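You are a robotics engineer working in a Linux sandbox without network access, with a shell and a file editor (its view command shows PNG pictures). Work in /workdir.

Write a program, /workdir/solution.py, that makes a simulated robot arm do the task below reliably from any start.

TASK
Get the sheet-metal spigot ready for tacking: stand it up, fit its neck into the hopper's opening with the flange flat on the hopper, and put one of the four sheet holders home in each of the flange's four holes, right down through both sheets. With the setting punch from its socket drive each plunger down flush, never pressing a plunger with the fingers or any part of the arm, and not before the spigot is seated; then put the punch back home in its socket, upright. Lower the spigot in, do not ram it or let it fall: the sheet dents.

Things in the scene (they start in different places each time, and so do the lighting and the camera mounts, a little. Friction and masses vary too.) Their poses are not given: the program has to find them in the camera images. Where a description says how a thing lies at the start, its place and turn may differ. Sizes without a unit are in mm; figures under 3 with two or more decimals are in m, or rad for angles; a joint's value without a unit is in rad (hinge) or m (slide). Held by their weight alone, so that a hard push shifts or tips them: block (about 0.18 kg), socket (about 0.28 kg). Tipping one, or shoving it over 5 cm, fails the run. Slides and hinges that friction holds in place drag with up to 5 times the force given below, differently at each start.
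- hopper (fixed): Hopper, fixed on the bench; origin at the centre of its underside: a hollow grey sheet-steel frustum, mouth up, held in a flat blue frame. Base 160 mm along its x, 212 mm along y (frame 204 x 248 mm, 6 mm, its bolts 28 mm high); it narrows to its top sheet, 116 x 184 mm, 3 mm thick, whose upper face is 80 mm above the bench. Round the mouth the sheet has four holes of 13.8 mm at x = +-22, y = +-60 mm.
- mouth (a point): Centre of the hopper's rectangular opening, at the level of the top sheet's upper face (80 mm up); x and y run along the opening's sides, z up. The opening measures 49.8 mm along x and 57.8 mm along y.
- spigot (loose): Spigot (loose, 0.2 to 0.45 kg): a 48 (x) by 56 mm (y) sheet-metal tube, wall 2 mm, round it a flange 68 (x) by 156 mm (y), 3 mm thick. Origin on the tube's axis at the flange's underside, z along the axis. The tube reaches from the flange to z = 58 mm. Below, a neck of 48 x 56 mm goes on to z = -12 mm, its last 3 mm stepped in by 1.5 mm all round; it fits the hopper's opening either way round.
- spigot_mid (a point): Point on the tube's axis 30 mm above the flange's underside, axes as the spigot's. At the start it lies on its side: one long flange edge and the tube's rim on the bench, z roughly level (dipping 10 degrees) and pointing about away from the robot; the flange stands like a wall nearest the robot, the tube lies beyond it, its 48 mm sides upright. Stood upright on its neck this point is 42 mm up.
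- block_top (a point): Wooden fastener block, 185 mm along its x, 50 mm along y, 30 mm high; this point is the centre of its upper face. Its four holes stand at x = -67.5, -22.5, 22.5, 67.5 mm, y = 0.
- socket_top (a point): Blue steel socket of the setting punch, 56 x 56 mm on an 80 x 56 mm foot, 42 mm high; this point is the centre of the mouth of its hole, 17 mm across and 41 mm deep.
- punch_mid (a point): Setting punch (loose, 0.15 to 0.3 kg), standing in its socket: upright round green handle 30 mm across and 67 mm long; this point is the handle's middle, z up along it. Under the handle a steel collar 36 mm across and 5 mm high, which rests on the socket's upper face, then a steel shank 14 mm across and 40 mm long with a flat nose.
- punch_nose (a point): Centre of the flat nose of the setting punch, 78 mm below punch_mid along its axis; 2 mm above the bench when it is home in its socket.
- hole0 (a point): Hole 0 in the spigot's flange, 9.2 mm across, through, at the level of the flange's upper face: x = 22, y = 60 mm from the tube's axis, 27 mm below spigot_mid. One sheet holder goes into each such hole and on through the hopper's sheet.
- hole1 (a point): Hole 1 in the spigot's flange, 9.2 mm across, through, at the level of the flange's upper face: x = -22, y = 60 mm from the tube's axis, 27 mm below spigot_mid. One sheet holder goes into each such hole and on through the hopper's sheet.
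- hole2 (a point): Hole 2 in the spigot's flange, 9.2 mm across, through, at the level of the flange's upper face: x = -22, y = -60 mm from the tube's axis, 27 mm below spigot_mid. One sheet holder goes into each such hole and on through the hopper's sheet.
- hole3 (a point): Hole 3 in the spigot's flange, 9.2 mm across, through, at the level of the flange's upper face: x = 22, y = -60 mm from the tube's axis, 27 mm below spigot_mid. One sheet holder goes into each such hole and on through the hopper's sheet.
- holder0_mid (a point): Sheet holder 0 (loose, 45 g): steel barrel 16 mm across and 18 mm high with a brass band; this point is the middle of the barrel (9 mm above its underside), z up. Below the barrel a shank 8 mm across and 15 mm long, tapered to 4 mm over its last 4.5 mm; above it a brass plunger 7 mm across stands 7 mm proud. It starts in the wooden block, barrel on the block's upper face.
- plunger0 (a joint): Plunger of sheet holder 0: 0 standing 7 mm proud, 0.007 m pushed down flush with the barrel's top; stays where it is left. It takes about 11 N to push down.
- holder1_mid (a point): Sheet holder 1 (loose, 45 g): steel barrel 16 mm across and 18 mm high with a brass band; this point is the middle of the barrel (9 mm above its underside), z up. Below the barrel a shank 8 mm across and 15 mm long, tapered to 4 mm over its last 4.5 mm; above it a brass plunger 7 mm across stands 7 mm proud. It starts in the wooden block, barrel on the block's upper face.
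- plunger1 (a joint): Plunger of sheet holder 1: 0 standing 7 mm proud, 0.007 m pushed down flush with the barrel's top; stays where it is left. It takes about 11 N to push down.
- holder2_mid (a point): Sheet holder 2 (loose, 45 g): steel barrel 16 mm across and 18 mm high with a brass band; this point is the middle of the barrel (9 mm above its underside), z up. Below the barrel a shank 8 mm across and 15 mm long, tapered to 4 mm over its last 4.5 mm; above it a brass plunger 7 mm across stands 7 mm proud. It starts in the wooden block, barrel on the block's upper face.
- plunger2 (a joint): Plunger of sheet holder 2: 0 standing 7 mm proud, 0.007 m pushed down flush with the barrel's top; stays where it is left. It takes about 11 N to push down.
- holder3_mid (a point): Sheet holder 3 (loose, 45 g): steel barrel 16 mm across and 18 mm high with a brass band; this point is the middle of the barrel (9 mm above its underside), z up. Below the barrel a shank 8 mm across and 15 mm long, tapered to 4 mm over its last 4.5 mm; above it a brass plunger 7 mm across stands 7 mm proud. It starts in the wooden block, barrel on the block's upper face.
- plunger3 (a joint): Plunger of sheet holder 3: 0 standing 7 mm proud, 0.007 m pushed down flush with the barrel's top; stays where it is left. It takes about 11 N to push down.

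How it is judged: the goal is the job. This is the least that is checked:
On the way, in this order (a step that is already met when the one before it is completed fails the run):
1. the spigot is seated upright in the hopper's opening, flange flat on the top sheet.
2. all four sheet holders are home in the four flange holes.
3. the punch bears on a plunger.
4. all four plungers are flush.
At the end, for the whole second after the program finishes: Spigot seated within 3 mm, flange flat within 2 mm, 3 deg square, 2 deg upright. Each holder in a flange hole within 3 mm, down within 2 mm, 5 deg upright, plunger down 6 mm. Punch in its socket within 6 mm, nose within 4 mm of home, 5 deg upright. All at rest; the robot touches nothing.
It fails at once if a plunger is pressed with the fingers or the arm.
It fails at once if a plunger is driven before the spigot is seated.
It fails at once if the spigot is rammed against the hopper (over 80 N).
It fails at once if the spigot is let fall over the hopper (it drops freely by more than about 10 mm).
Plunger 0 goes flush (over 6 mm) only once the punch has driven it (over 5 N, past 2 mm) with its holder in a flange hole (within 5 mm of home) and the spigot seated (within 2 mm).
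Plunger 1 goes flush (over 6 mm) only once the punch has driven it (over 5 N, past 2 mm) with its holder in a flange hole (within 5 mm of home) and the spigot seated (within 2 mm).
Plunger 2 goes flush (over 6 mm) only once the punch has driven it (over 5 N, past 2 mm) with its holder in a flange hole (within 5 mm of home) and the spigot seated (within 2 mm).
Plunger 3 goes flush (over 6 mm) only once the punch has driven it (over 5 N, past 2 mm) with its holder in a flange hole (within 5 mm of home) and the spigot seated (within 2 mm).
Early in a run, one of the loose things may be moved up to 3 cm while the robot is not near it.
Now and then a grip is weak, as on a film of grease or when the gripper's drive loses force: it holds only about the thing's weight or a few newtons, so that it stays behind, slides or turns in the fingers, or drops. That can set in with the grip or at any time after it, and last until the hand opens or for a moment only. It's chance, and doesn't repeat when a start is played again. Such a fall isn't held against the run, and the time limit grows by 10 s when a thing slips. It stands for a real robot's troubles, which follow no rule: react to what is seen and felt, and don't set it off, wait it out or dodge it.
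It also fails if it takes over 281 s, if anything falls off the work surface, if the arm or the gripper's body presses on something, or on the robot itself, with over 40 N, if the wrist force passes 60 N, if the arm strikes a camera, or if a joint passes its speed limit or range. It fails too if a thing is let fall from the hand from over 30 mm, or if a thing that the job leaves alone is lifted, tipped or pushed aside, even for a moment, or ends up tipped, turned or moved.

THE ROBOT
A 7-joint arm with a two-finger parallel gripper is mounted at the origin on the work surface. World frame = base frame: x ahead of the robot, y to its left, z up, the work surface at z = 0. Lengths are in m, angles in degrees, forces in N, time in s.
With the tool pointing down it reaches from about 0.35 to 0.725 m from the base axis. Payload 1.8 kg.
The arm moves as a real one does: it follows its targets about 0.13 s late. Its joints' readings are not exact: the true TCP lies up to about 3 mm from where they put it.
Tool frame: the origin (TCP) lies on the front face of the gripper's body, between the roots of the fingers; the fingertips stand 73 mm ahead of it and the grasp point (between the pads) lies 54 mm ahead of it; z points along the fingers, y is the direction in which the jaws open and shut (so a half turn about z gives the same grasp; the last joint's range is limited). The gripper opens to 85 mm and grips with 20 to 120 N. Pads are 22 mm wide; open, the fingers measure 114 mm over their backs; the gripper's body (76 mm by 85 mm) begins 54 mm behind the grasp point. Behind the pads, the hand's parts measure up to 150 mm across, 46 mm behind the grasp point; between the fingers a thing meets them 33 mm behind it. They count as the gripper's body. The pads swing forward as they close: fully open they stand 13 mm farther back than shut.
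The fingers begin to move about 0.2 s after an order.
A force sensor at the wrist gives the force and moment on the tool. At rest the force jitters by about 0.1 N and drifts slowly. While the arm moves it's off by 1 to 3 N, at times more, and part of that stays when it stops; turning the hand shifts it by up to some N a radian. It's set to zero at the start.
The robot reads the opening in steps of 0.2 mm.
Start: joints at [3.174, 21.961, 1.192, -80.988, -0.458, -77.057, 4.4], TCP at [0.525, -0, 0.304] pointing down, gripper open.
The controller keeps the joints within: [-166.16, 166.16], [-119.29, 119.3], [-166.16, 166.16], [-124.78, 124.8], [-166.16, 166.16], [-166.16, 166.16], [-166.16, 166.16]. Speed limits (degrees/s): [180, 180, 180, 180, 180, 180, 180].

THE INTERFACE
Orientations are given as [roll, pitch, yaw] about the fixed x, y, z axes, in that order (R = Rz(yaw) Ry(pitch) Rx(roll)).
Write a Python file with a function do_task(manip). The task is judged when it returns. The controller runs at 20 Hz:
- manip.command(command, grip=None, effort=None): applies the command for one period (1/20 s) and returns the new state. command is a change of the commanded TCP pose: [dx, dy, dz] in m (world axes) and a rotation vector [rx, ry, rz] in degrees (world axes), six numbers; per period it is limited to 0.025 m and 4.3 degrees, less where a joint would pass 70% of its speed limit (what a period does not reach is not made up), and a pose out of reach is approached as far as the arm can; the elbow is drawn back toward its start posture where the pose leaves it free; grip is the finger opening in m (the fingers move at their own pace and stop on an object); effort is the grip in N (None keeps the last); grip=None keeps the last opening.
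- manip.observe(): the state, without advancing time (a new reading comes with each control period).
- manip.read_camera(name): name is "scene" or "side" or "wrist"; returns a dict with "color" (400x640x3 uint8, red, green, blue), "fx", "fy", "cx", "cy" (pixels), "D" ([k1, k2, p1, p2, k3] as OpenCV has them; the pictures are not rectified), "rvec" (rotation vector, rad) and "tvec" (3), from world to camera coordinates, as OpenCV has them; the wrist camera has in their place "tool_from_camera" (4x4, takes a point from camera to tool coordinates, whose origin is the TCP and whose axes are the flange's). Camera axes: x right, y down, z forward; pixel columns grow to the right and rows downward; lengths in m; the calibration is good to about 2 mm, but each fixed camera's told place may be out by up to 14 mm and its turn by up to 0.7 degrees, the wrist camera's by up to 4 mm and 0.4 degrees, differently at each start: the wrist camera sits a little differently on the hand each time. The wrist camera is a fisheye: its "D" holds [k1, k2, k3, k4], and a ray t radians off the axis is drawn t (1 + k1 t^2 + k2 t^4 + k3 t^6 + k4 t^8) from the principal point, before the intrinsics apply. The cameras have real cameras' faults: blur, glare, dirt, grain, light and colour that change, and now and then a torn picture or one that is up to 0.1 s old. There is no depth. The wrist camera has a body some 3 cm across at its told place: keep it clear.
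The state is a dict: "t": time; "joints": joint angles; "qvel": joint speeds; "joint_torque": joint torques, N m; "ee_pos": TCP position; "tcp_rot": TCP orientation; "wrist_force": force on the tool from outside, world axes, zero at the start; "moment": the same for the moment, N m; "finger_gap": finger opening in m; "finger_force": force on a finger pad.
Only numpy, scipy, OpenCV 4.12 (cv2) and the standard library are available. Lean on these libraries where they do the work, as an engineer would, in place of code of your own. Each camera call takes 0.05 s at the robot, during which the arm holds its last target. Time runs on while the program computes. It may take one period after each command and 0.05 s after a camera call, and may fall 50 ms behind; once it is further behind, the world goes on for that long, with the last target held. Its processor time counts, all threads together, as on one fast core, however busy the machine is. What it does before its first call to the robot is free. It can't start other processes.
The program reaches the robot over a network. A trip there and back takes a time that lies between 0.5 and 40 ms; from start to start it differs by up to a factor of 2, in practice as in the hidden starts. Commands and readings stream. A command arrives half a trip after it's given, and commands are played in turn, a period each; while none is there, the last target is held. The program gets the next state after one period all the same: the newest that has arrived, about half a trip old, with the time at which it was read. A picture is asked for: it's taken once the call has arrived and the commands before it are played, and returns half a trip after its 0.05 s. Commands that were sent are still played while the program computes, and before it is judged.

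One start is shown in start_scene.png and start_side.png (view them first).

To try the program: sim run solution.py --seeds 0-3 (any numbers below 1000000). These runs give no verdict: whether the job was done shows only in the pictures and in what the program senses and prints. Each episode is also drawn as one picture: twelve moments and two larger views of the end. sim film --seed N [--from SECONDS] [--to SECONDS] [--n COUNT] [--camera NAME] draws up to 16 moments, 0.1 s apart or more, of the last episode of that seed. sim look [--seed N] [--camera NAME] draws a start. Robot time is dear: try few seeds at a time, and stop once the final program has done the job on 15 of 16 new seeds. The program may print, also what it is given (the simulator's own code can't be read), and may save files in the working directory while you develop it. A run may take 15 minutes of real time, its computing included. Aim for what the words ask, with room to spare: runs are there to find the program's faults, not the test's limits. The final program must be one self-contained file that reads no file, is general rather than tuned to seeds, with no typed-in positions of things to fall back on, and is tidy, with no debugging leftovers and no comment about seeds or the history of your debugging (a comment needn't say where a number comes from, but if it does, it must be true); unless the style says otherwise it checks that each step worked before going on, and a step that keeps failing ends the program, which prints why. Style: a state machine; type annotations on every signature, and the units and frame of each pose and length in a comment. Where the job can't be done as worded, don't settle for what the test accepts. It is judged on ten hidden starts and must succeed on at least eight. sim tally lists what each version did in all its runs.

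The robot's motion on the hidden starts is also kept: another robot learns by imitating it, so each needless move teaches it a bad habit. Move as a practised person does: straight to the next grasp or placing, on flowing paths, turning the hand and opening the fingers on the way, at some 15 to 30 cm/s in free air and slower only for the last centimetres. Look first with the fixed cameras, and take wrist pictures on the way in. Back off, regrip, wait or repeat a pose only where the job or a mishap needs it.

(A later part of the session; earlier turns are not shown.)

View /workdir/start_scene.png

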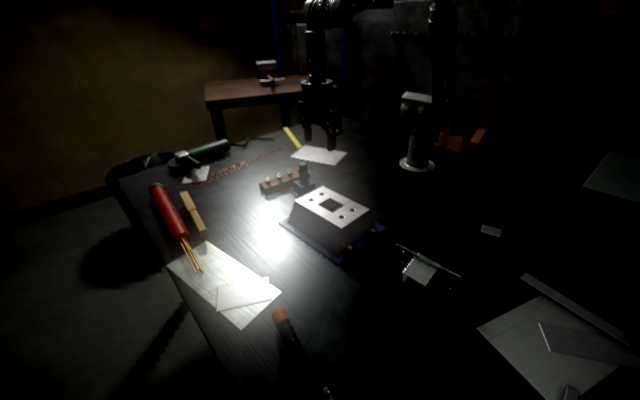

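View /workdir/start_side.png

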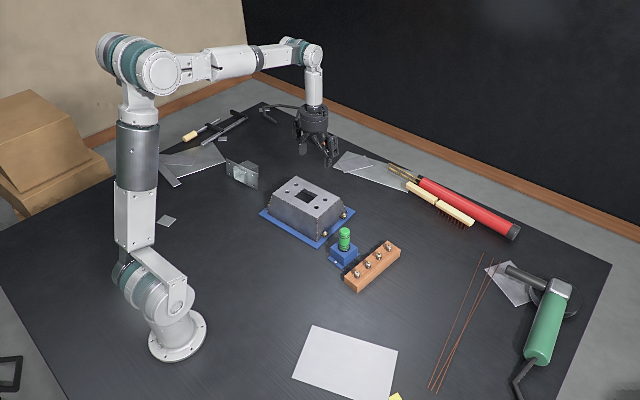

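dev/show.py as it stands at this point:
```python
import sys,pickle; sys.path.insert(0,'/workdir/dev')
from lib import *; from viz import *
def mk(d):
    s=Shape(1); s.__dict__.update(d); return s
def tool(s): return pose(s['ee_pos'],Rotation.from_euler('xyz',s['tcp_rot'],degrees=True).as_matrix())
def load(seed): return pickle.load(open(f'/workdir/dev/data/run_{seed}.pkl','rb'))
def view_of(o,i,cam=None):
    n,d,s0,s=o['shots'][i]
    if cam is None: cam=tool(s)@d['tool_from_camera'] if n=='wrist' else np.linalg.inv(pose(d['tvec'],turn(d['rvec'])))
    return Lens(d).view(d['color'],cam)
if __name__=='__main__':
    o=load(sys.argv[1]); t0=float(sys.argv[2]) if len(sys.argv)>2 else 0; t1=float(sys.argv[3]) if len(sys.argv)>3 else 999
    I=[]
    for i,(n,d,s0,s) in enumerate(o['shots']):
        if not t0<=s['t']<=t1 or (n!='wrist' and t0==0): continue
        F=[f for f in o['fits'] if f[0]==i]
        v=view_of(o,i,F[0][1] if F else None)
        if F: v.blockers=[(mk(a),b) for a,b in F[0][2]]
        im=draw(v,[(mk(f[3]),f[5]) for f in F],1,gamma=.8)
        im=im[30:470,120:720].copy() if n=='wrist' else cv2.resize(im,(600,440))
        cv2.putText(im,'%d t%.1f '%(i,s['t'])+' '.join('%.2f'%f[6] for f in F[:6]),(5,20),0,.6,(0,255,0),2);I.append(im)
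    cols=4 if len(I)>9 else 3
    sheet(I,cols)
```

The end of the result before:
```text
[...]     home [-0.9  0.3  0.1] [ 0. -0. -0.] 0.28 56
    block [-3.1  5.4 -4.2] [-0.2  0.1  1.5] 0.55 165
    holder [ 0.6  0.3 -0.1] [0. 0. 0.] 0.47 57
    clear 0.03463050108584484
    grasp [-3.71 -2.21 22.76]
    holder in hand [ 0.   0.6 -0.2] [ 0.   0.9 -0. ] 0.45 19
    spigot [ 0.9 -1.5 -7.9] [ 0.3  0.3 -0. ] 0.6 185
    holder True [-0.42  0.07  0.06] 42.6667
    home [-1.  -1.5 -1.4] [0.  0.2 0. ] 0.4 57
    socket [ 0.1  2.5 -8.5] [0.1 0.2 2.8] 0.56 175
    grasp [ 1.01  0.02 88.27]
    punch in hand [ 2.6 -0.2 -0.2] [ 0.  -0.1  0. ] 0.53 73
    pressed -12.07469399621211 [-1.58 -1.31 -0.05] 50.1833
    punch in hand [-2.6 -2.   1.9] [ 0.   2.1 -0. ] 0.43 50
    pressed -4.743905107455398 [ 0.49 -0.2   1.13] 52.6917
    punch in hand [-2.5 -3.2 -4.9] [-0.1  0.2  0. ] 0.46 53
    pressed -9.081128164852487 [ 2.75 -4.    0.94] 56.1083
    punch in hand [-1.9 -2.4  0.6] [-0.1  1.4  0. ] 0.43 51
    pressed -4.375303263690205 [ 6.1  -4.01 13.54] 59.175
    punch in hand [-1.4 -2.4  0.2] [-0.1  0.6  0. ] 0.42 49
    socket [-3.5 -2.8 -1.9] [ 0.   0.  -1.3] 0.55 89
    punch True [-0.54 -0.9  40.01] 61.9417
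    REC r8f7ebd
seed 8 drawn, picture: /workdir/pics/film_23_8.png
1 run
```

```bash
cd /workdir; python3 dev/show.py 8 0 22; cp m.png m2.png; python3 dev/show.py 8 22 70
```

View /workdir/m2.png

View /workdir/m.png

View /workdir/pics/film_23_8.png

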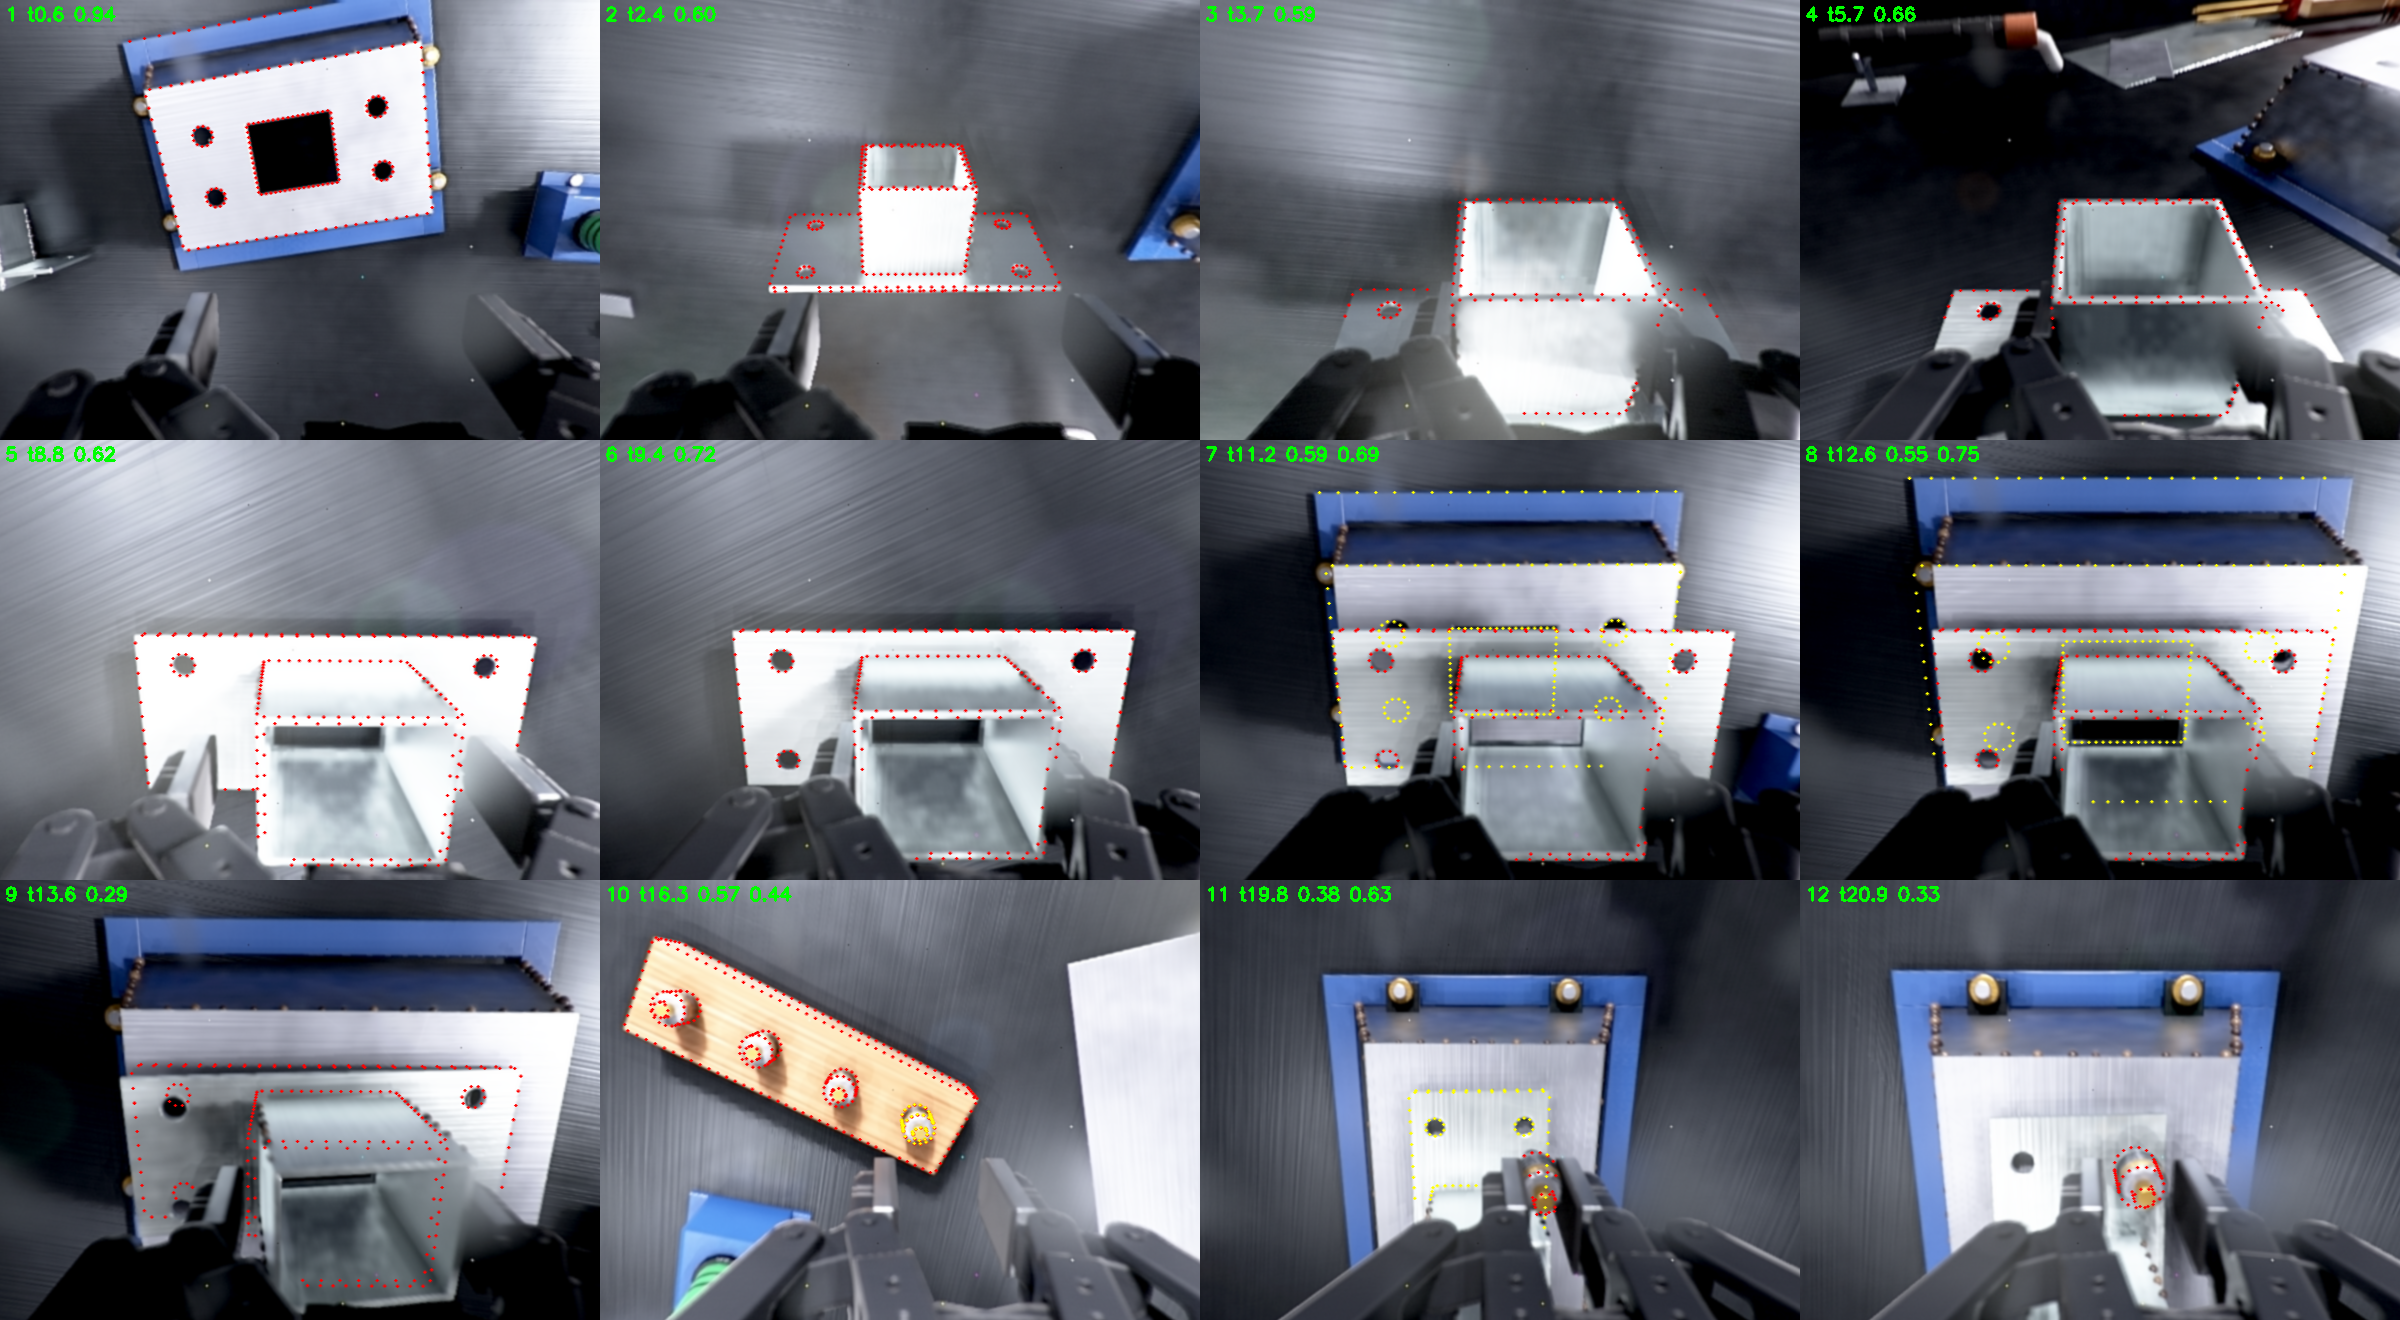

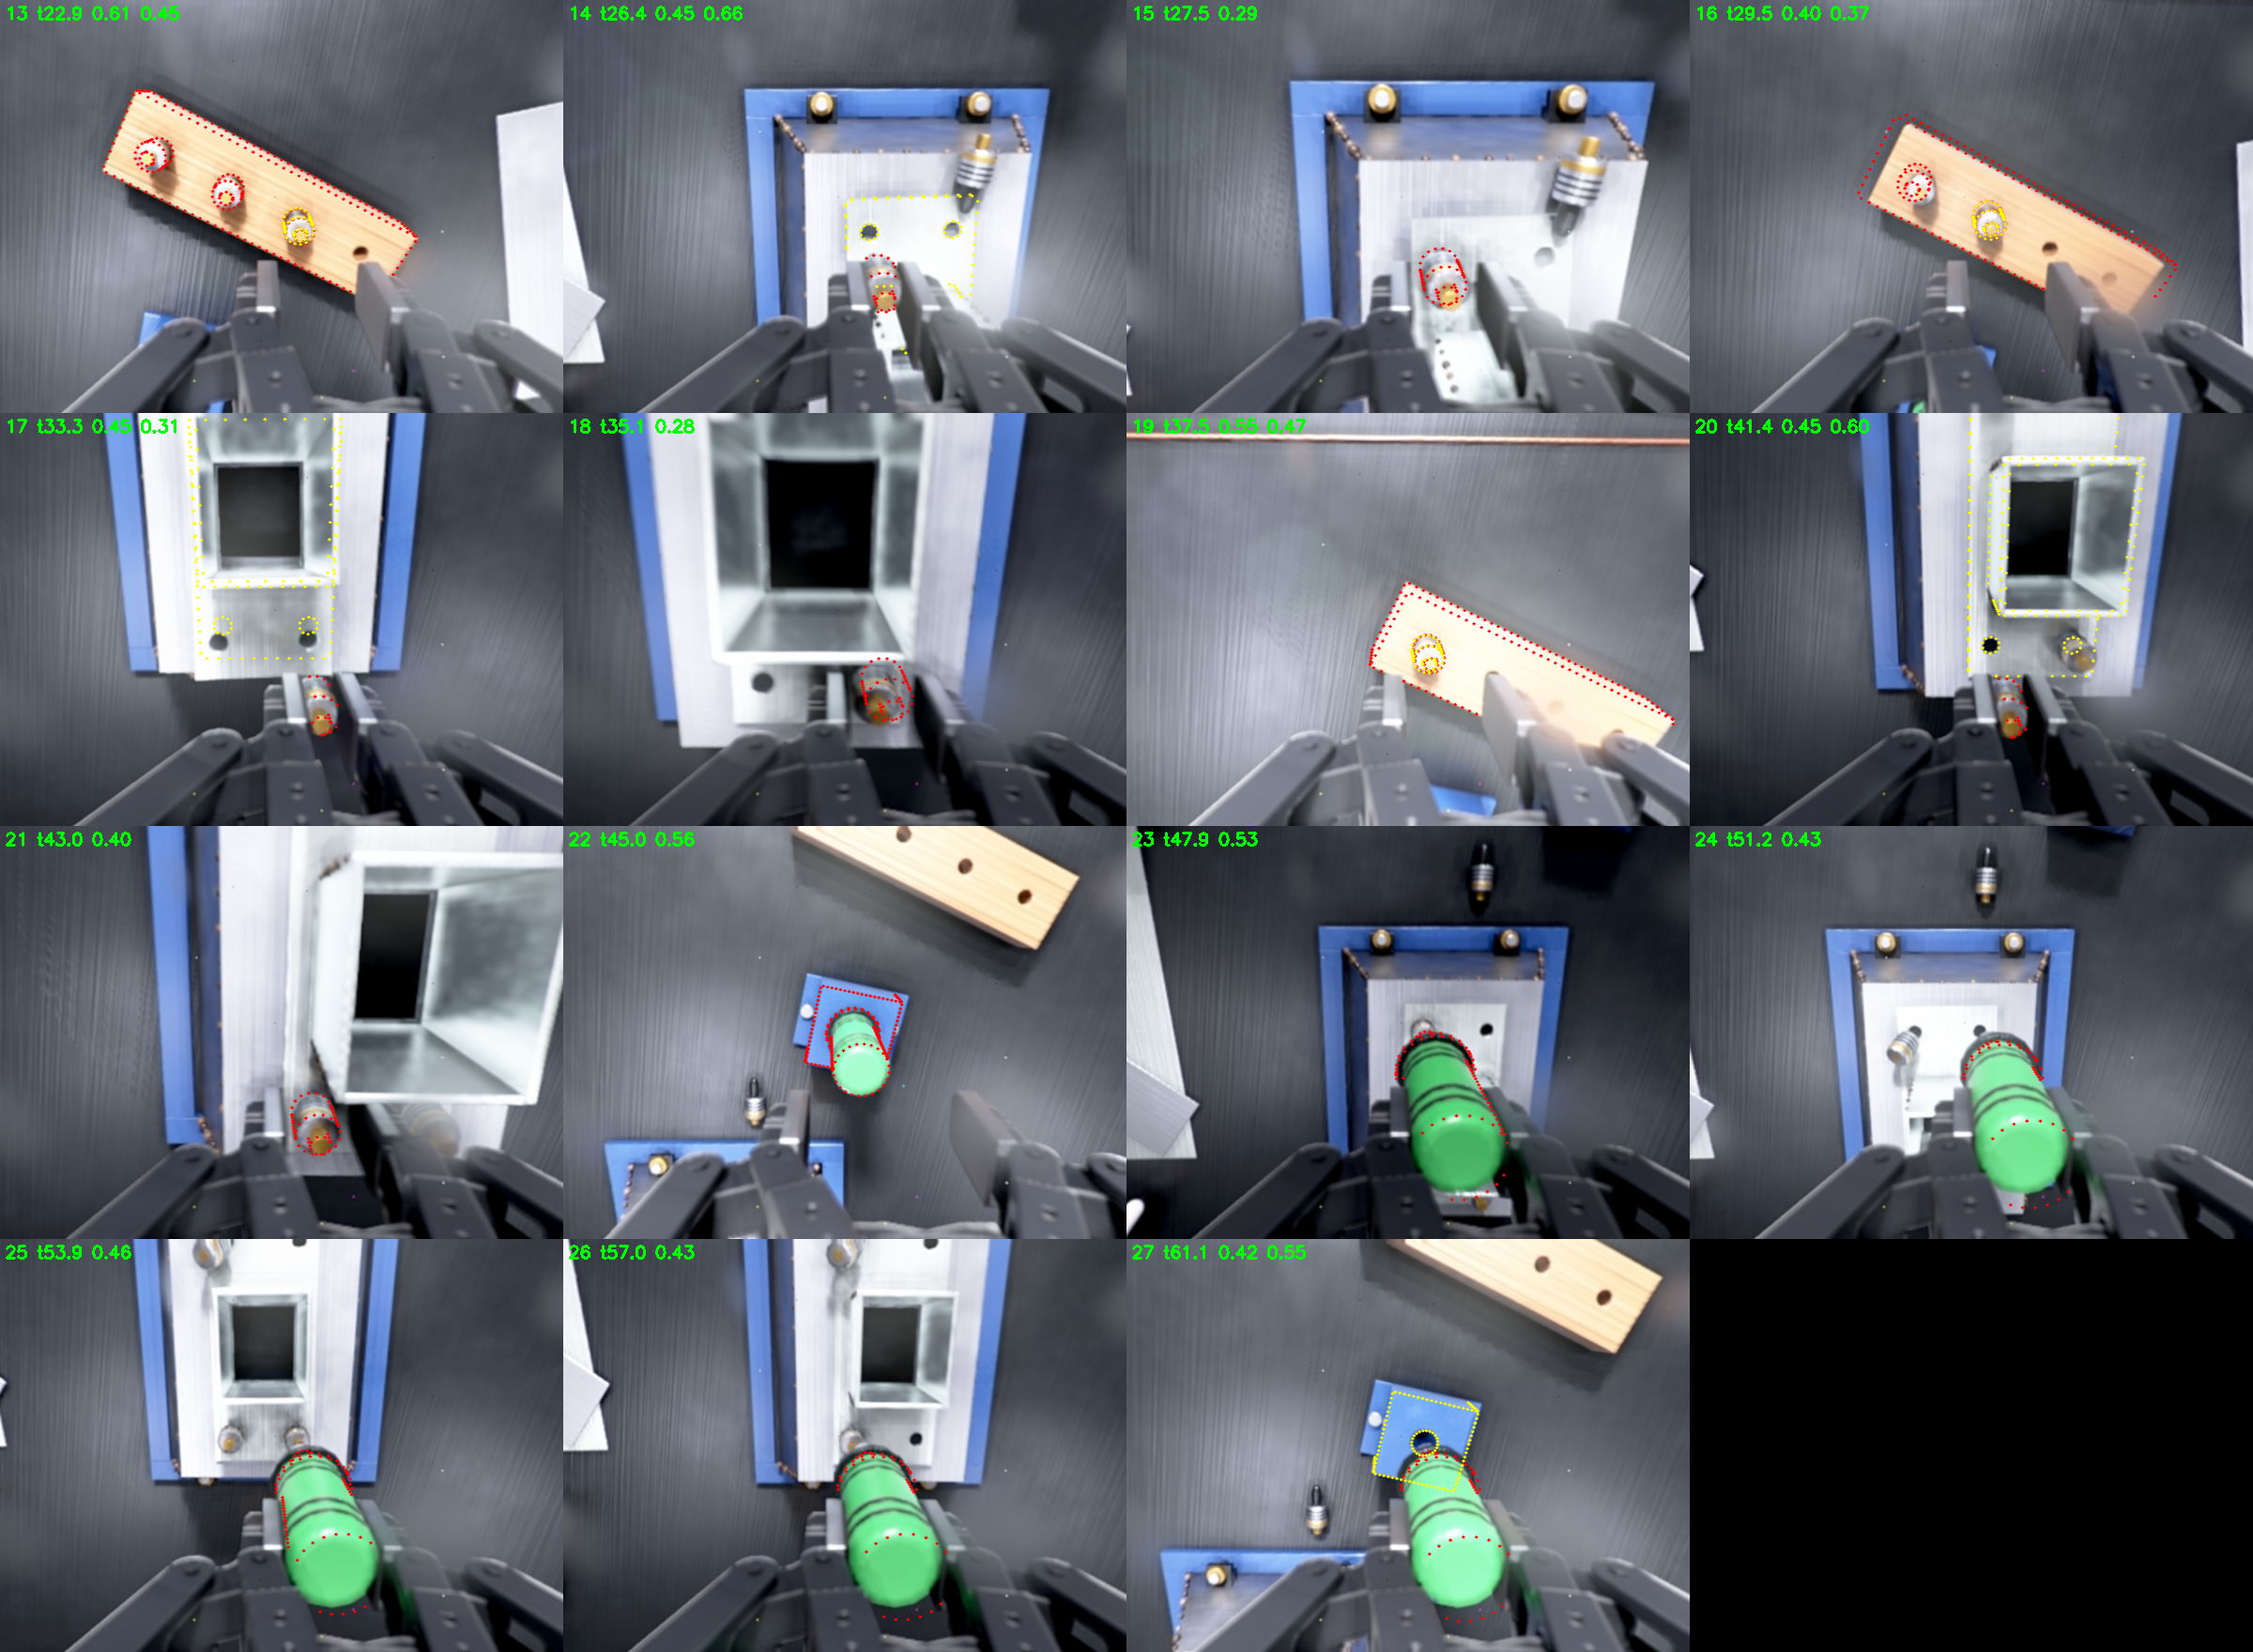

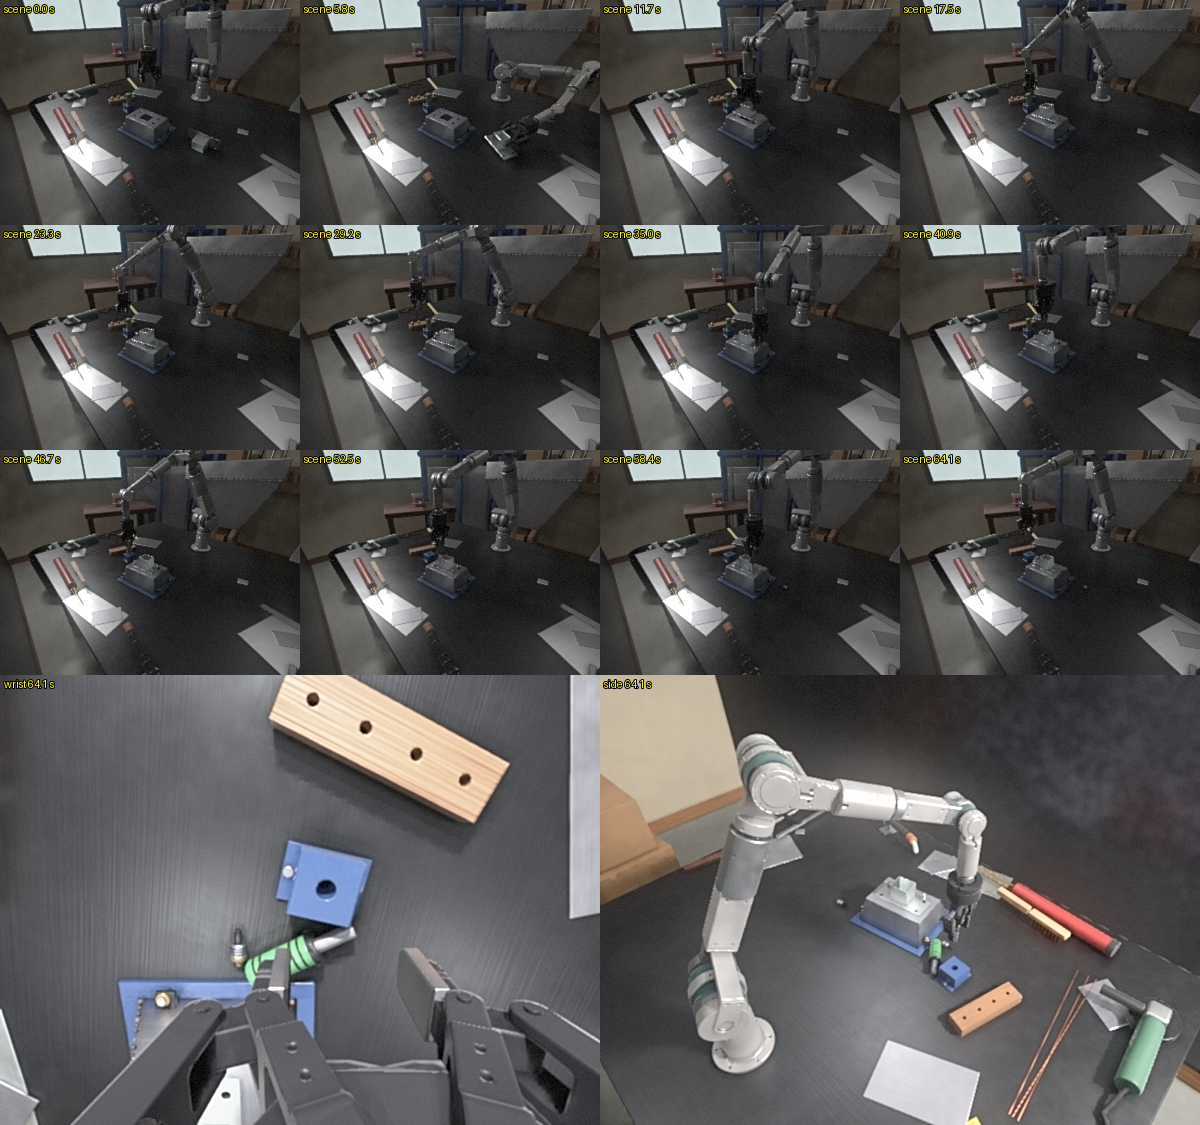

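```bash
cd /workdir; cat > dev/t4.py <<'E'
import sys; sys.path.insert(0,'/workdir/dev')
from show import *
np.set_printoptions(suppress=True,precision=2,linewidth=170)
o=load(8)
T=np.array([l[2]['t'] for l in o['log']]);P=np.array([l[2]['ee_pos'] for l in o['log']])
for i in (2,7,10,11,13,14,19,20,22,27):
    n,d,s0,s=o['shots'][i];f=[f for f in o['fits'] if f[0]==i][-1 if i in(7,11,14,20,27) else 0]
    k=np.searchsorted(T,s0['t']-1e-6)
    print(i,round(s['t']-s0['t'],3),'dp',(s0['ee_pos']-s['ee_pos'])/MM,'prev',(P[k-1]-s['ee_pos'])/MM,'fit',(f[5]-f[4])[:3,3]/MM,'togoal',(s['ee_pos']-backed(o['goals'][k],.054)[:3,3])/MM)
for k in range(40,165,4): print(round(T[k],2),o['log'][k][2]['joints'].round(),(tool(o['log'][k][2])@TCP_TO_GRASP-o['goals'][k-3])[:3,3]/MM,o['log'][k][2]['wrist_force'])
I=[]
for i,c in ((14,(560,210)),(12,(460,335)),(11,(460,335)),(10,(440,275)),(13,(360,235)),(22,(430,265)),(23,(480,330)),(27,(460,260)),(21,(455,345))):
    v=view_of(o,i);r=110 if i>21 else 55
    I.append(cv2.resize(np.clip(v.image[c[1]-r:c[1]+r,c[0]-r:c[0]+r,::-1],0,255).astype(np.uint8),(550,550),interpolation=cv2.INTER_CUBIC))
sheet(I,3)
E
python3 dev/t4.py
```

View /workdir/m.png

```text
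2 0.067 dp [4.24 0.21 9.71] prev [ 6.15  1.23 18.08] fit [ 9.82  7.07 -6.75] togoal [3.91 3.38 4.2 ]
7 0.067 dp [ 0.15 -4.97  9.71] prev [-1.17 -3.51 16.57] fit [-1.02  9.04 -1.98] togoal [ 0.96  1.11 12.3 ]
10 0.067 dp [-0.17 -0.15  9.06] prev [ 0.42  0.92 17.2 ] fit [-0.43 -2.74 -7.14] togoal [-1.08 -4.33 11.24]
11 0.067 dp [-0.11 -0.18  8.04] prev [-0.16 -1.6  15.91] fit [ 1.26 -0.27 -3.78] togoal [ 1.28  0.66 10.33]
13 0.067 dp [-0.3  -0.25  9.02] prev [-1.39 -0.59 17.64] fit [  0.71   1.25 -11.86] togoal [ 0.49 -0.68 10.64]
14 0.067 dp [-0.18 -0.45  7.84] prev [-0.26 -2.39 15.81] fit [-1.24  0.23 -4.64] togoal [1.27 2.27 9.13]
19 0.067 dp [-0.23  0.5   9.26] prev [-1.21  1.9  17.15] fit [-1.34  6.03 -4.2 ] togoal [ 1.06  0.12 10.07]
20 0.067 dp [-0.19  0.81  7.86] prev [-0.26  0.39 15.59] fit [ 1.15 -1.36 -7.91] togoal [-0.29  1.37 10.6 ]
22 0.067 dp [-0.83 -1.78  9.35] prev [ 0.4   1.   17.49] fit [ 0.26  2.5  -8.46] togoal [-1.16 -1.36 11.02]
27 0.067 dp [0.42 0.86 6.55] prev [ 0.52  0.67 13.83] fit [-3.55 -2.7  -1.92] togoal [-1.24 -1.05  6.82]
2.84 [  23.   57.   15.  -50.    1. -102.   26.] [ 1.48 -1.62 -1.73] [ 1.9  -0.76  1.09]
3.04 [ 23.  57.  14. -56.   1. -96.  26.] [ 1.22 -1.21 -0.53] [-0.5  -0.48  0.71]
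3.24 [ 24.  57.  13. -59.   2. -93.  26.] [-0.37  2.86  0.29] [1.03 0.44 0.01]
3.44 [ 24.  56.  13. -59.   2. -92.  26.] [ 0.99  0.1  -0.02] [1.15 0.15 0.81]
3.64 [ 24.  56.  13. -59.   2. -92.  26.] [ 1.45 -0.98  0.31] [1.76 0.42 2.39]
3.91 [ 24.  56.  13. -59.   2. -92.  25.] [ 1.   -0.73 -0.54] [ 1.97  0.52 -3.91]
4.11 [ 25.  52.  11. -64.   2. -87.  26.] [ 0.86 -0.54 -1.65] [ 0.93  0.06 -3.73]
4.31 [ 28.  44.   7. -76.   2. -72.  30.] [-0.55  2.   -0.93] [ 1.3  -0.81 -2.78]
4.51 [ 34.  37.   1. -87.   0. -56.  37.] [-2.76  3.91 -1.2 ] [ 0.1  -0.2  -2.97]
4.71 [ 45.  34.  -8. -97.  -6. -41.  50.] [-4.53  1.38 -2.66] [-0.55  0.66 -4.2 ]
4.91 [  62.   36.  -23. -104.  -14.  -28.   68.] [-3.53  0.2  -1.98] [-0.27  0.63 -3.33]
5.11 [  80.   47.  -40. -108.  -18.  -18.   86.] [-4.19 -0.6  -6.17] [-1.61  1.16 -5.15]
5.31 [  92.   63.  -54. -109.  -16.  -14.   99.] [-4.74  3.05 -7.09] [-0.55  2.29 -5.33]
5.51 [  99.   78.  -60. -107.  -12.  -15.  108.] [-5.36  2.7  -7.91] [-0.9   1.03 -6.09]
5.78 [ 101.   87.  -63. -105.  -12.  -18.  114.] [-3.77  5.86 -7.57] [-0.94  1.19 -6.48]
5.98 [ 101.   88.  -63. -105.  -13.  -18.  116.] [ 0.66  2.25 -0.78] [-0.2   1.27 -6.28]
6.18 [ 101.   89.  -63. -105.  -14.  -18.  117.] [ 3.19 -3.26  2.57] [-0.56  1.19 -6.03]
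6.38 [ 100.   89.  -63. -105.  -14.  -18.  118.] [ 3.58 -5.93  3.23] [-0.76  0.83 -6.23]
6.58 [ 101.   89.  -62. -105.  -15.  -18.  119.] [ 0.25 -3.97  2.11] [-0.52  1.15 -6.17]
6.78 [ 101.   89.  -62. -105.  -16.  -18.  120.] [-0.56 -1.68  4.09] [-1.24  0.55 -1.03]
6.98 [ 101.   89.  -62. -105.  -17.  -18.  121.] [-0.39 -1.37  7.14] [-1.47  0.41  3.93]
7.18 [ 101.   89.  -61. -105.  -17.  -18.  122.] [-0.79 -0.95  1.11] [-0.88  0.59 -1.95]
7.38 [ 100.   87.  -60. -105.  -18.  -18.  121.] [-1.9   2.47 -0.15] [-1.65  1.12 -3.24]
7.58 [  97.   77.  -57. -106.  -20.  -18.  116.] [-1.9   2.   -0.83] [-0.98  1.99 -2.27]
7.78 [  89.   61.  -48. -106.  -22.  -21.  106.] [-3.14 -5.38 -3.17] [-1.07  1.97 -1.39]
7.98 [  76.   47.  -35. -104.  -20.  -27.   93.] [-3.95 -6.57 -5.57] [-1.28  1.42 -0.66]
8.18 [  59.   39.  -19. -100.  -14.  -36.   79.] [-4.94 -7.78 -5.43] [-2.12  0.56 -0.3 ]
8.38 [ 44.  37.  -7. -94.  -5. -46.  65.] [-3.   -9.63 -3.69] [-0.57  0.91 -0.81]
8.57 [ 37.  38.  -2. -90.  -1. -52.  59.] [-1.17 -5.48  0.55] [-0.71  0.55 -0.27]
8.9 [ 36.  39.  -1. -88.  -0. -53.  59.] [-1.48  4.81  0.98] [-0.54  1.47 -0.2 ]
9.1 [ 36.  39.  -1. -88.  -0. -53.  59.] [-1.78  6.69  0.96] [-0.62  0.75  0.06]
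9.3 [ 36.  39.  -0. -88.  -0. -53.  59.] [-1.23  4.22  1.74] [-2.81  0.43  4.31]
```

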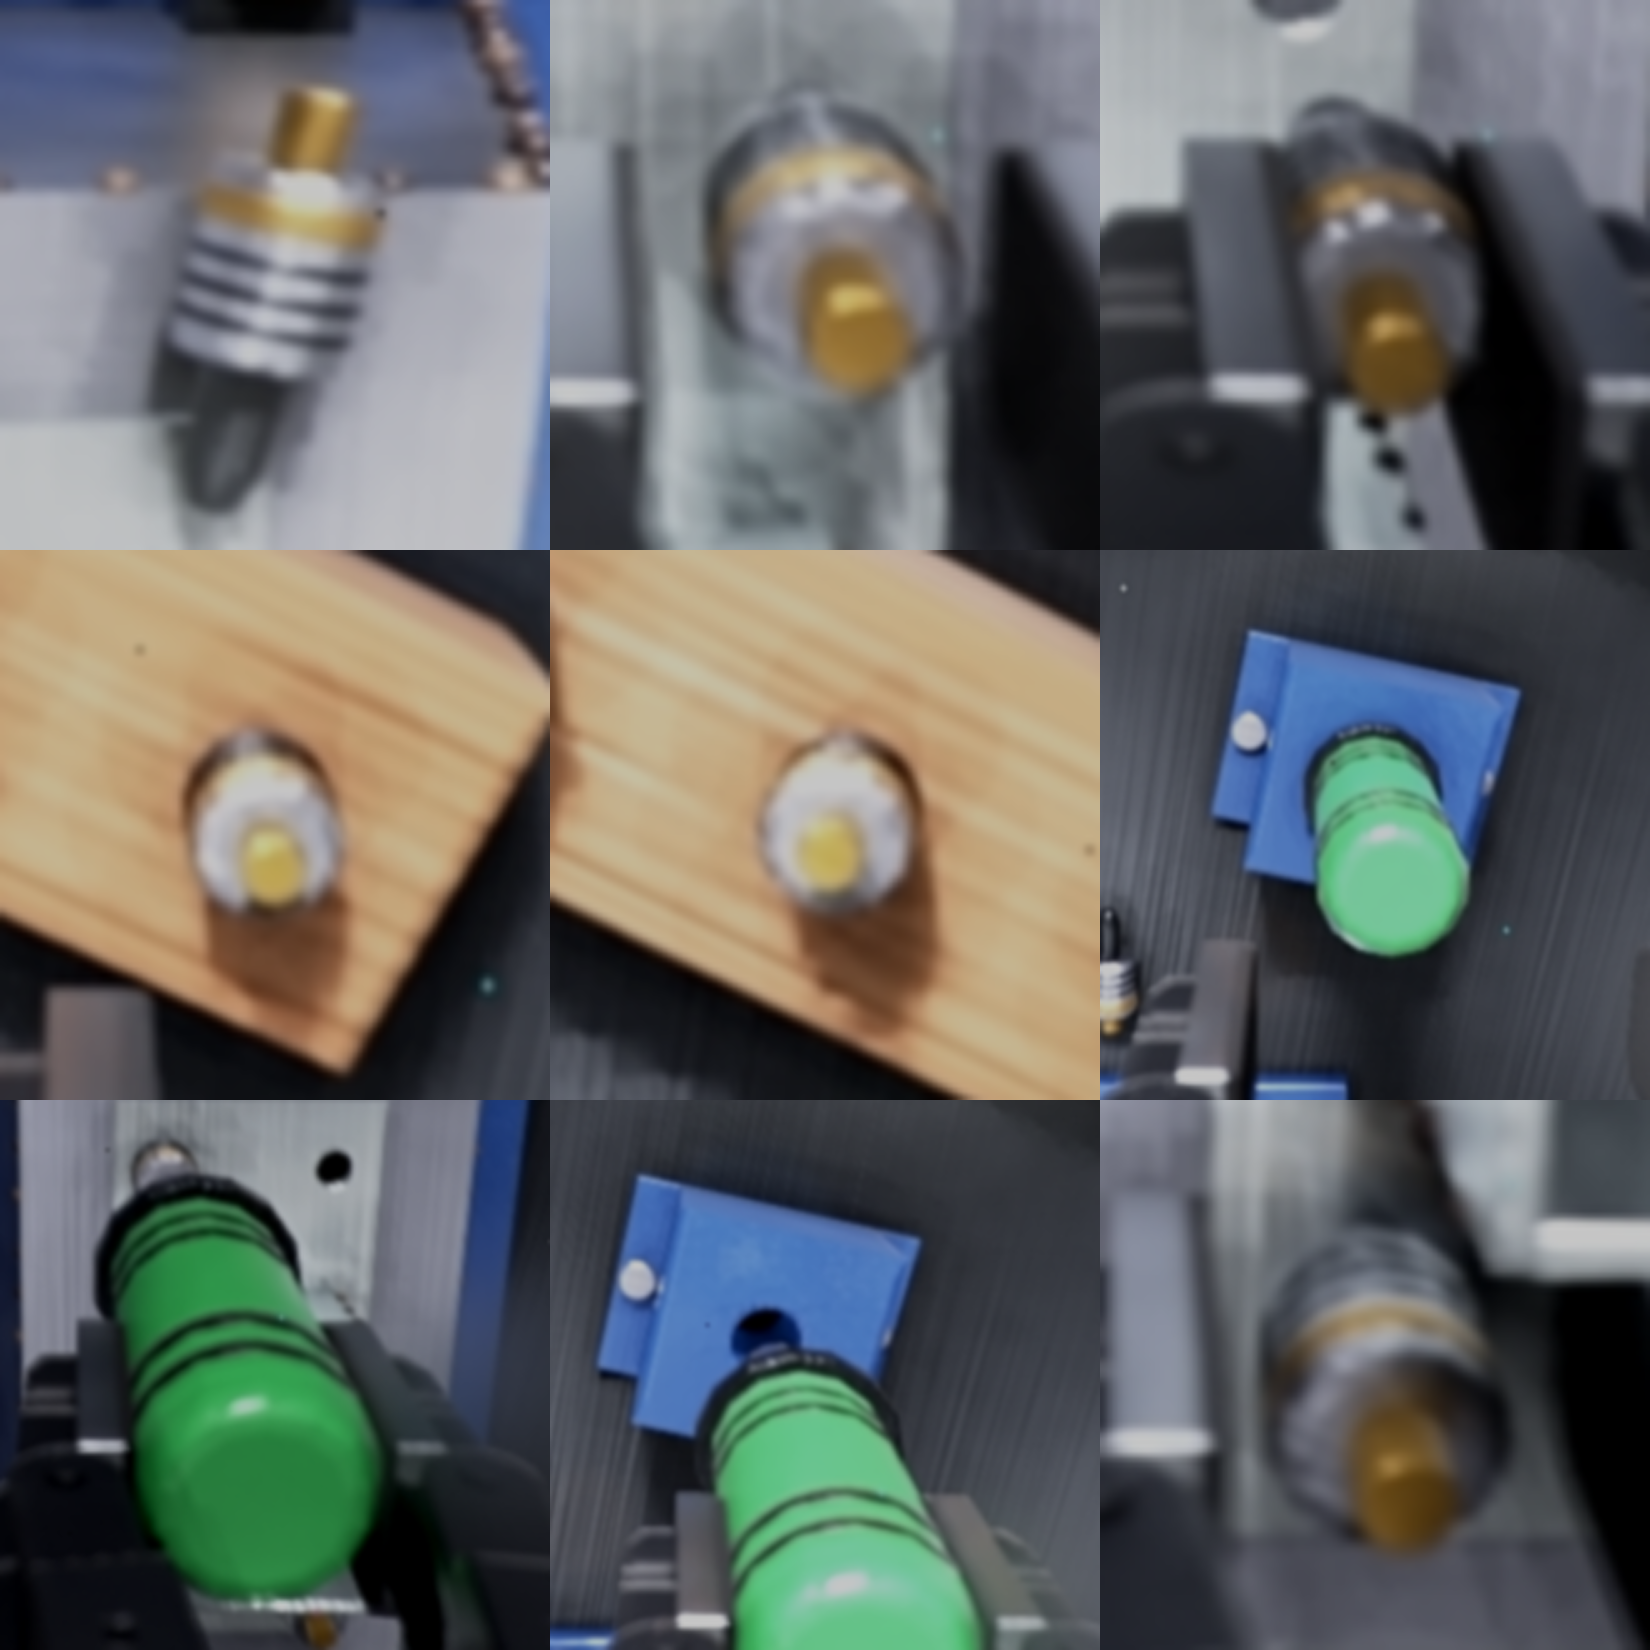

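```bash
cd /workdir; cat > dev/ik.py <<'E'
import sys; sys.path.insert(0,'/workdir/dev')
from show import *
np.set_printoptions(suppress=True,precision=2,linewidth=170)
SG=[1,1,1,-1,1,-1,1]
OFF=[(0,0,.21364),(0,.06072,0),(0,0,.44124),(0,-.05762,0),(0,0,.36664),(0,-.03973,0),(0,0,.2364)]
Q0=np.radians([3.174,21.961,1.192,-80.988,-0.458,-77.057,4.4])
LIM=np.radians([166.16,119.3,166.16,124.8,166.16,166.16,166.16])
def fk(q):
    R=np.eye(3);p=np.zeros(3);ax=[];ps=[]
    for i in range(7):
        a=np.array([0,0,1.]) if i%2==0 else np.array([0,1.,0])
        ax.append(R@a*SG[i]);ps.append(p.copy());R=R@turn(a*SG[i]*q[i]);p=p+R@OFF[i]
    J=np.array([np.r_[np.cross(a,p-c),a] for a,c in zip(ax,ps)]).T
    return pose(p,R@about_z(np.pi)),J,ps
def sim(q,goals,k,w=1.,lam=1e-3):
    out=[]
    for G in goals:
        G=backed(G,.054)
        for it in range(3):
            T,J,_=fk(q);e=np.r_[G[:3,3]-T[:3,3],turn_vector(G[:3,:3]@T[:3,:3].T)]
            Jp=J.T@np.linalg.inv(J@J.T+lam**2*np.eye(6))
            q=np.clip(q+Jp@e+(np.eye(7)-Jp@J)@(k/3*w*(Q0-q)),-LIM,LIM)
        out.append(q)
    return np.array(out)
if __name__=='__main__':
    o=load(8);Q=np.radians([l[2]['joints'] for l in o['log']])
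    print(fk(Q[100])[0]-tool(o['log'][100][2]))
    for name,w in (('all',np.ones(7)),('3',np.eye(7)[2]),('1234',np.array([1,1,1,1,0,0,0]))):
      for k in (0,.003,.01,.02,.04,.08,.15):
        S=sim(Q0,o['goals'][:500],k,w);print(name,k,np.degrees(np.abs(S[:-3]-Q[3:500])).mean(0),np.degrees(S[112]).round())
E
python3 dev/ik.py
```

```text
[[-0. -0. -0.  0.]
 [-0.  0. -0.  0.]
 [-0. -0.  0. -0.]
 [ 0.  0.  0.  0.]]
all 0 [ 6.13  2.61 10.1   2.18  7.18  1.08  5.4 ] [ 101.   90.  -62. -105.  -12.  -18.  117.]
all 0.003 [ 6.65  2.86 10.93  2.37  8.04  1.1   6.14] [ 101.   91.  -63. -104.   -8.  -18.  113.]
all 0.01 [ 6.51  2.91 10.76  2.42  8.68  1.01  6.81] [ 102.   93.  -65. -103.    1.  -18.  105.]
all 0.02 [ 6.03  2.94 10.17  2.38  9.18  1.01  7.31] [ 102.   95.  -67. -102.   10.  -19.   97.]
all 0.04 [5.51 3.01 9.64 2.32 9.74 1.08 7.88] [ 102.   98.  -70. -101.   21.  -20.   88.]
all 0.08 [ 5.17  3.03  9.25  2.24 10.09  1.11  8.24] [ 102.  100.  -72. -100.   28.  -22.   82.]
all 0.15 [ 4.97  3.01  8.98  2.2  10.19  1.12  8.38] [ 102.  100.  -73. -100.   30.  -22.   81.]
3 0 [ 6.13  2.61 10.1   2.18  7.18  1.08  5.4 ] [ 101.   90.  -62. -105.  -12.  -18.  117.]
3 0.003 [5.07 2.07 8.24 1.84 5.9  0.85 4.57] [ 101.   90.  -63. -104.  -11.  -18.  116.]
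3 0.01 [3.15 1.27 5.19 1.25 4.04 0.55 3.26] [ 101.   91.  -63. -104.   -9.  -18.  114.]
3 0.02 [1.47 0.7  2.62 0.75 2.58 0.4  2.13] [ 101.   91.  -63. -104.   -8.  -18.  113.]
3 0.04 [0.86 0.39 1.43 0.43 1.39 0.32 1.28] [ 101.   90.  -63. -104.  -10.  -18.  115.]
3 0.08 [2.17 0.76 3.45 0.73 2.61 0.35 2.22] [ 100.   88.  -61. -105.  -19.  -18.  123.]
3 0.15 [3.35 1.68 5.42 1.23 5.65 0.93 4.55] [  98.   82.  -55. -108.  -43.  -21.  143.]
1234 0 [ 6.13  2.61 10.1   2.18  7.18  1.08  5.4 ] [ 101.   90.  -62. -105.  -12.  -18.  117.]
1234 0.003 [3.98 1.58 6.47 1.44 4.56 0.71 3.46] [ 101.   89.  -62. -105.  -15.  -18.  120.]
1234 0.01 [3.8  1.34 5.93 1.26 4.5  0.5  3.6 ] [ 100.   87.  -60. -106.  -23.  -18.  126.]
1234 0.02 [4.37 1.68 6.83 1.51 6.08 0.6  4.93] [  99.   84.  -57. -107.  -34.  -20.  136.]
1234 0.04 [5.77 2.87 9.   1.95 9.48 1.92 7.45] [  93.   72.  -45. -110.  -64.  -31.  158.]
1234 0.08 [ 8.72  4.42 13.11  2.5  12.43  5.56  8.69] [  54.   52.    8. -116.  -94.  -76.  166.]
1234 0.15 [ 9.67  4.74 14.29  2.64 12.83  6.96  8.5 ] [  44.   52.   22. -118.  -98.  -85.  166.]
```

```bash
cd /workdir; cat > dev/ik2.py <<'E'
from ik import *
W=np.eye(7)[2]
def seg(a,b,lead=1.):
    a,b=coordinates(a),coordinates(b);n=int(np.linalg.norm((b-a)*[1,1,1,.23,.23,.23])/.011)+8
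    out=[]
    for u in np.linspace(0,1,n):
        s=u*u*(3-2*u);r=a+(b-a)*s;s2=min(1,u*lead);r[3]=a[3]+(b-a)[3]*s2*s2*(3-2*s2);out.append(from_coordinates(r))
    return out
cases=[(.416,.342,6),(.5,.41,-13),(.511,.218,-24),(.496,.244,-35),(.524,.334,24),(.377,.215,20),(.359,.31,32),(.534,.389,-23),(.435,.197,12),(.406,.38,-16)]
for al,rel,rmin,lead in ((30,-55,0,1),(30,-90,0,1),(30,-90,0,1.6),(30,-90,.56,1.6),(30,-110,0,1.6),(40,-90,0,1.6),(30,0,.67,1),(30,0,.67,2),(42,0,.65,2),(30,-30,.64,1),(30,60,.56,1.5),(30,90,.5,1.5)):
    R=[]
    for x,y,yaw in cases:
        yaw*=DEG;p=np.array([x+.03*np.cos(yaw),y+.03*np.sin(yaw),.035]);g=hand_pose(p,yaw,al*DEG)
        az=np.arctan2(p[1],p[0]);r=max(rmin,np.hypot(*p[:2]));p2=np.array([r*np.cos(az),r*np.sin(az),.05])
        d=hand_pose(p2,az+rel*DEG,(al-100)*DEG);u=hand_pose(p2,az+rel*DEG)
        A=seg(hand_pose((.525,0,.25),0),g);B=seg(g,d,lead)+[d]*20+seg(d,u)
        G=A+[g]*10+B;S=sim(Q0,G,.035,W)
        err=max(norm((fk(q)[0]@TCP_TO_GRASP-T)[:3,3]) for q,T in zip(S,G))
        S=np.degrees(S[len(A):])
        R.append((S[:,1].max(),np.abs(S[:,2]).max(),np.abs(S[:,3]).max(),np.abs(S[:,4]).max(),np.abs(S[:,6]).max(),np.abs(np.diff(S,axis=0)).max()*20,np.abs(np.diff(S,axis=0)).sum(),len(B)/20,err/MM))
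    R=np.array(R);print(al,rel,rmin,lead,'q2,q3,q4,q5,q7,spd,len,t,err mean',R.mean(0).round(1),'max',R.max(0).round())
E
cd dev; python3 ik2.py
```

```text
30 -55 0 1 q2,q3,q4,q5,q7,spd,len,t,err mean [ 88.9  63.2 106.3  21.6 115.7  92.7 794.2   4.9   0.2] max [ 92.  67. 125.  36. 127. 124. 845.   5.   2.]
30 -90 0 1 q2,q3,q4,q5,q7,spd,len,t,err mean [ 77.1  42.9  92.7  33.1 132.4  89.6 688.5   5.2   0. ] max [ 82.  51. 116.  40. 136. 113. 770.   5.   0.]
30 -90 0 1.6 q2,q3,q4,q5,q7,spd,len,t,err mean [ 73.9  36.1  87.5  37.7 135.5  94.4 644.8   5.2   0. ] max [ 80.  40. 108.  42. 143. 121. 714.   5.   0.]
30 -90 0.56 1.6 q2,q3,q4,q5,q7,spd,len,t,err mean [ 74.7  35.5  85.9  38.5 134.1  93.  638.1   5.2   0. ] max [ 80.  38. 101.  42. 138. 113. 693.   5.   0.]
30 -110 0 1.6 q2,q3,q4,q5,q7,spd,len,t,err mean [ 80.5  33.   86.6  33.  136.9 121.1 693.    5.4   0.7] max [107.  62. 108.  41. 146. 270. 774.   6.   7.]
40 -90 0 1.6 q2,q3,q4,q5,q7,spd,len,t,err mean [  73.6   47.2   92.2   45.2  131.3  478.9 1017.5    5.    76.9] max [ 119.  143.  125.  166.  139. 3989. 4580.    5.  769.]
30 0 0.67 1 q2,q3,q4,q5,q7,spd,len,t,err mean [ 60.1  27.2 118.8  17.6  32.9 124.5 697.7   5.1   0. ] max [ 74.  40. 120.  32.  53. 139. 821.   5.   0.]
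30 0 0.67 2 q2,q3,q4,q5,q7,spd,len,t,err mean [ 56.9  10.5 120.3  10.9  31.3 116.3 574.3   5.1   0. ] max [ 74.  15. 121.  20.  53. 117. 628.   5.   0.]
42 0 0.65 2 q2,q3,q4,q5,q7,spd,len,t,err mean [  69.5   27.3  120.    29.3   47.   710.2 1210.2    4.8   91.8] max [ 119.  166.  125.  166.  166. 6135. 7059.    5.  918.]
30 -30 0.64 1 q2,q3,q4,q5,q7,spd,len,t,err mean [ 89.9  64.3 109.1  25.3  72.   98.6 829.5   4.9   0. ] max [ 94.  68. 113.  37.  88. 113. 883.   5.   0.]
30 60 0.56 1.5 q2,q3,q4,q5,q7,spd,len,t,err mean [ 62.7  57.6 105.2  53.7 131.4 117.4 860.    5.6   0. ] max [ 74.  63. 114.  56. 136. 127. 886.   6.   0.]
30 90 0.5 1.5 q2,q3,q4,q5,q7,spd,len,t,err mean [ 62.8  40.9  96.2  41.9 127.9 119.4 748.9   5.9   0. ] max [ 74.  44. 113.  43. 136. 135. 767.   6.   0.]
```

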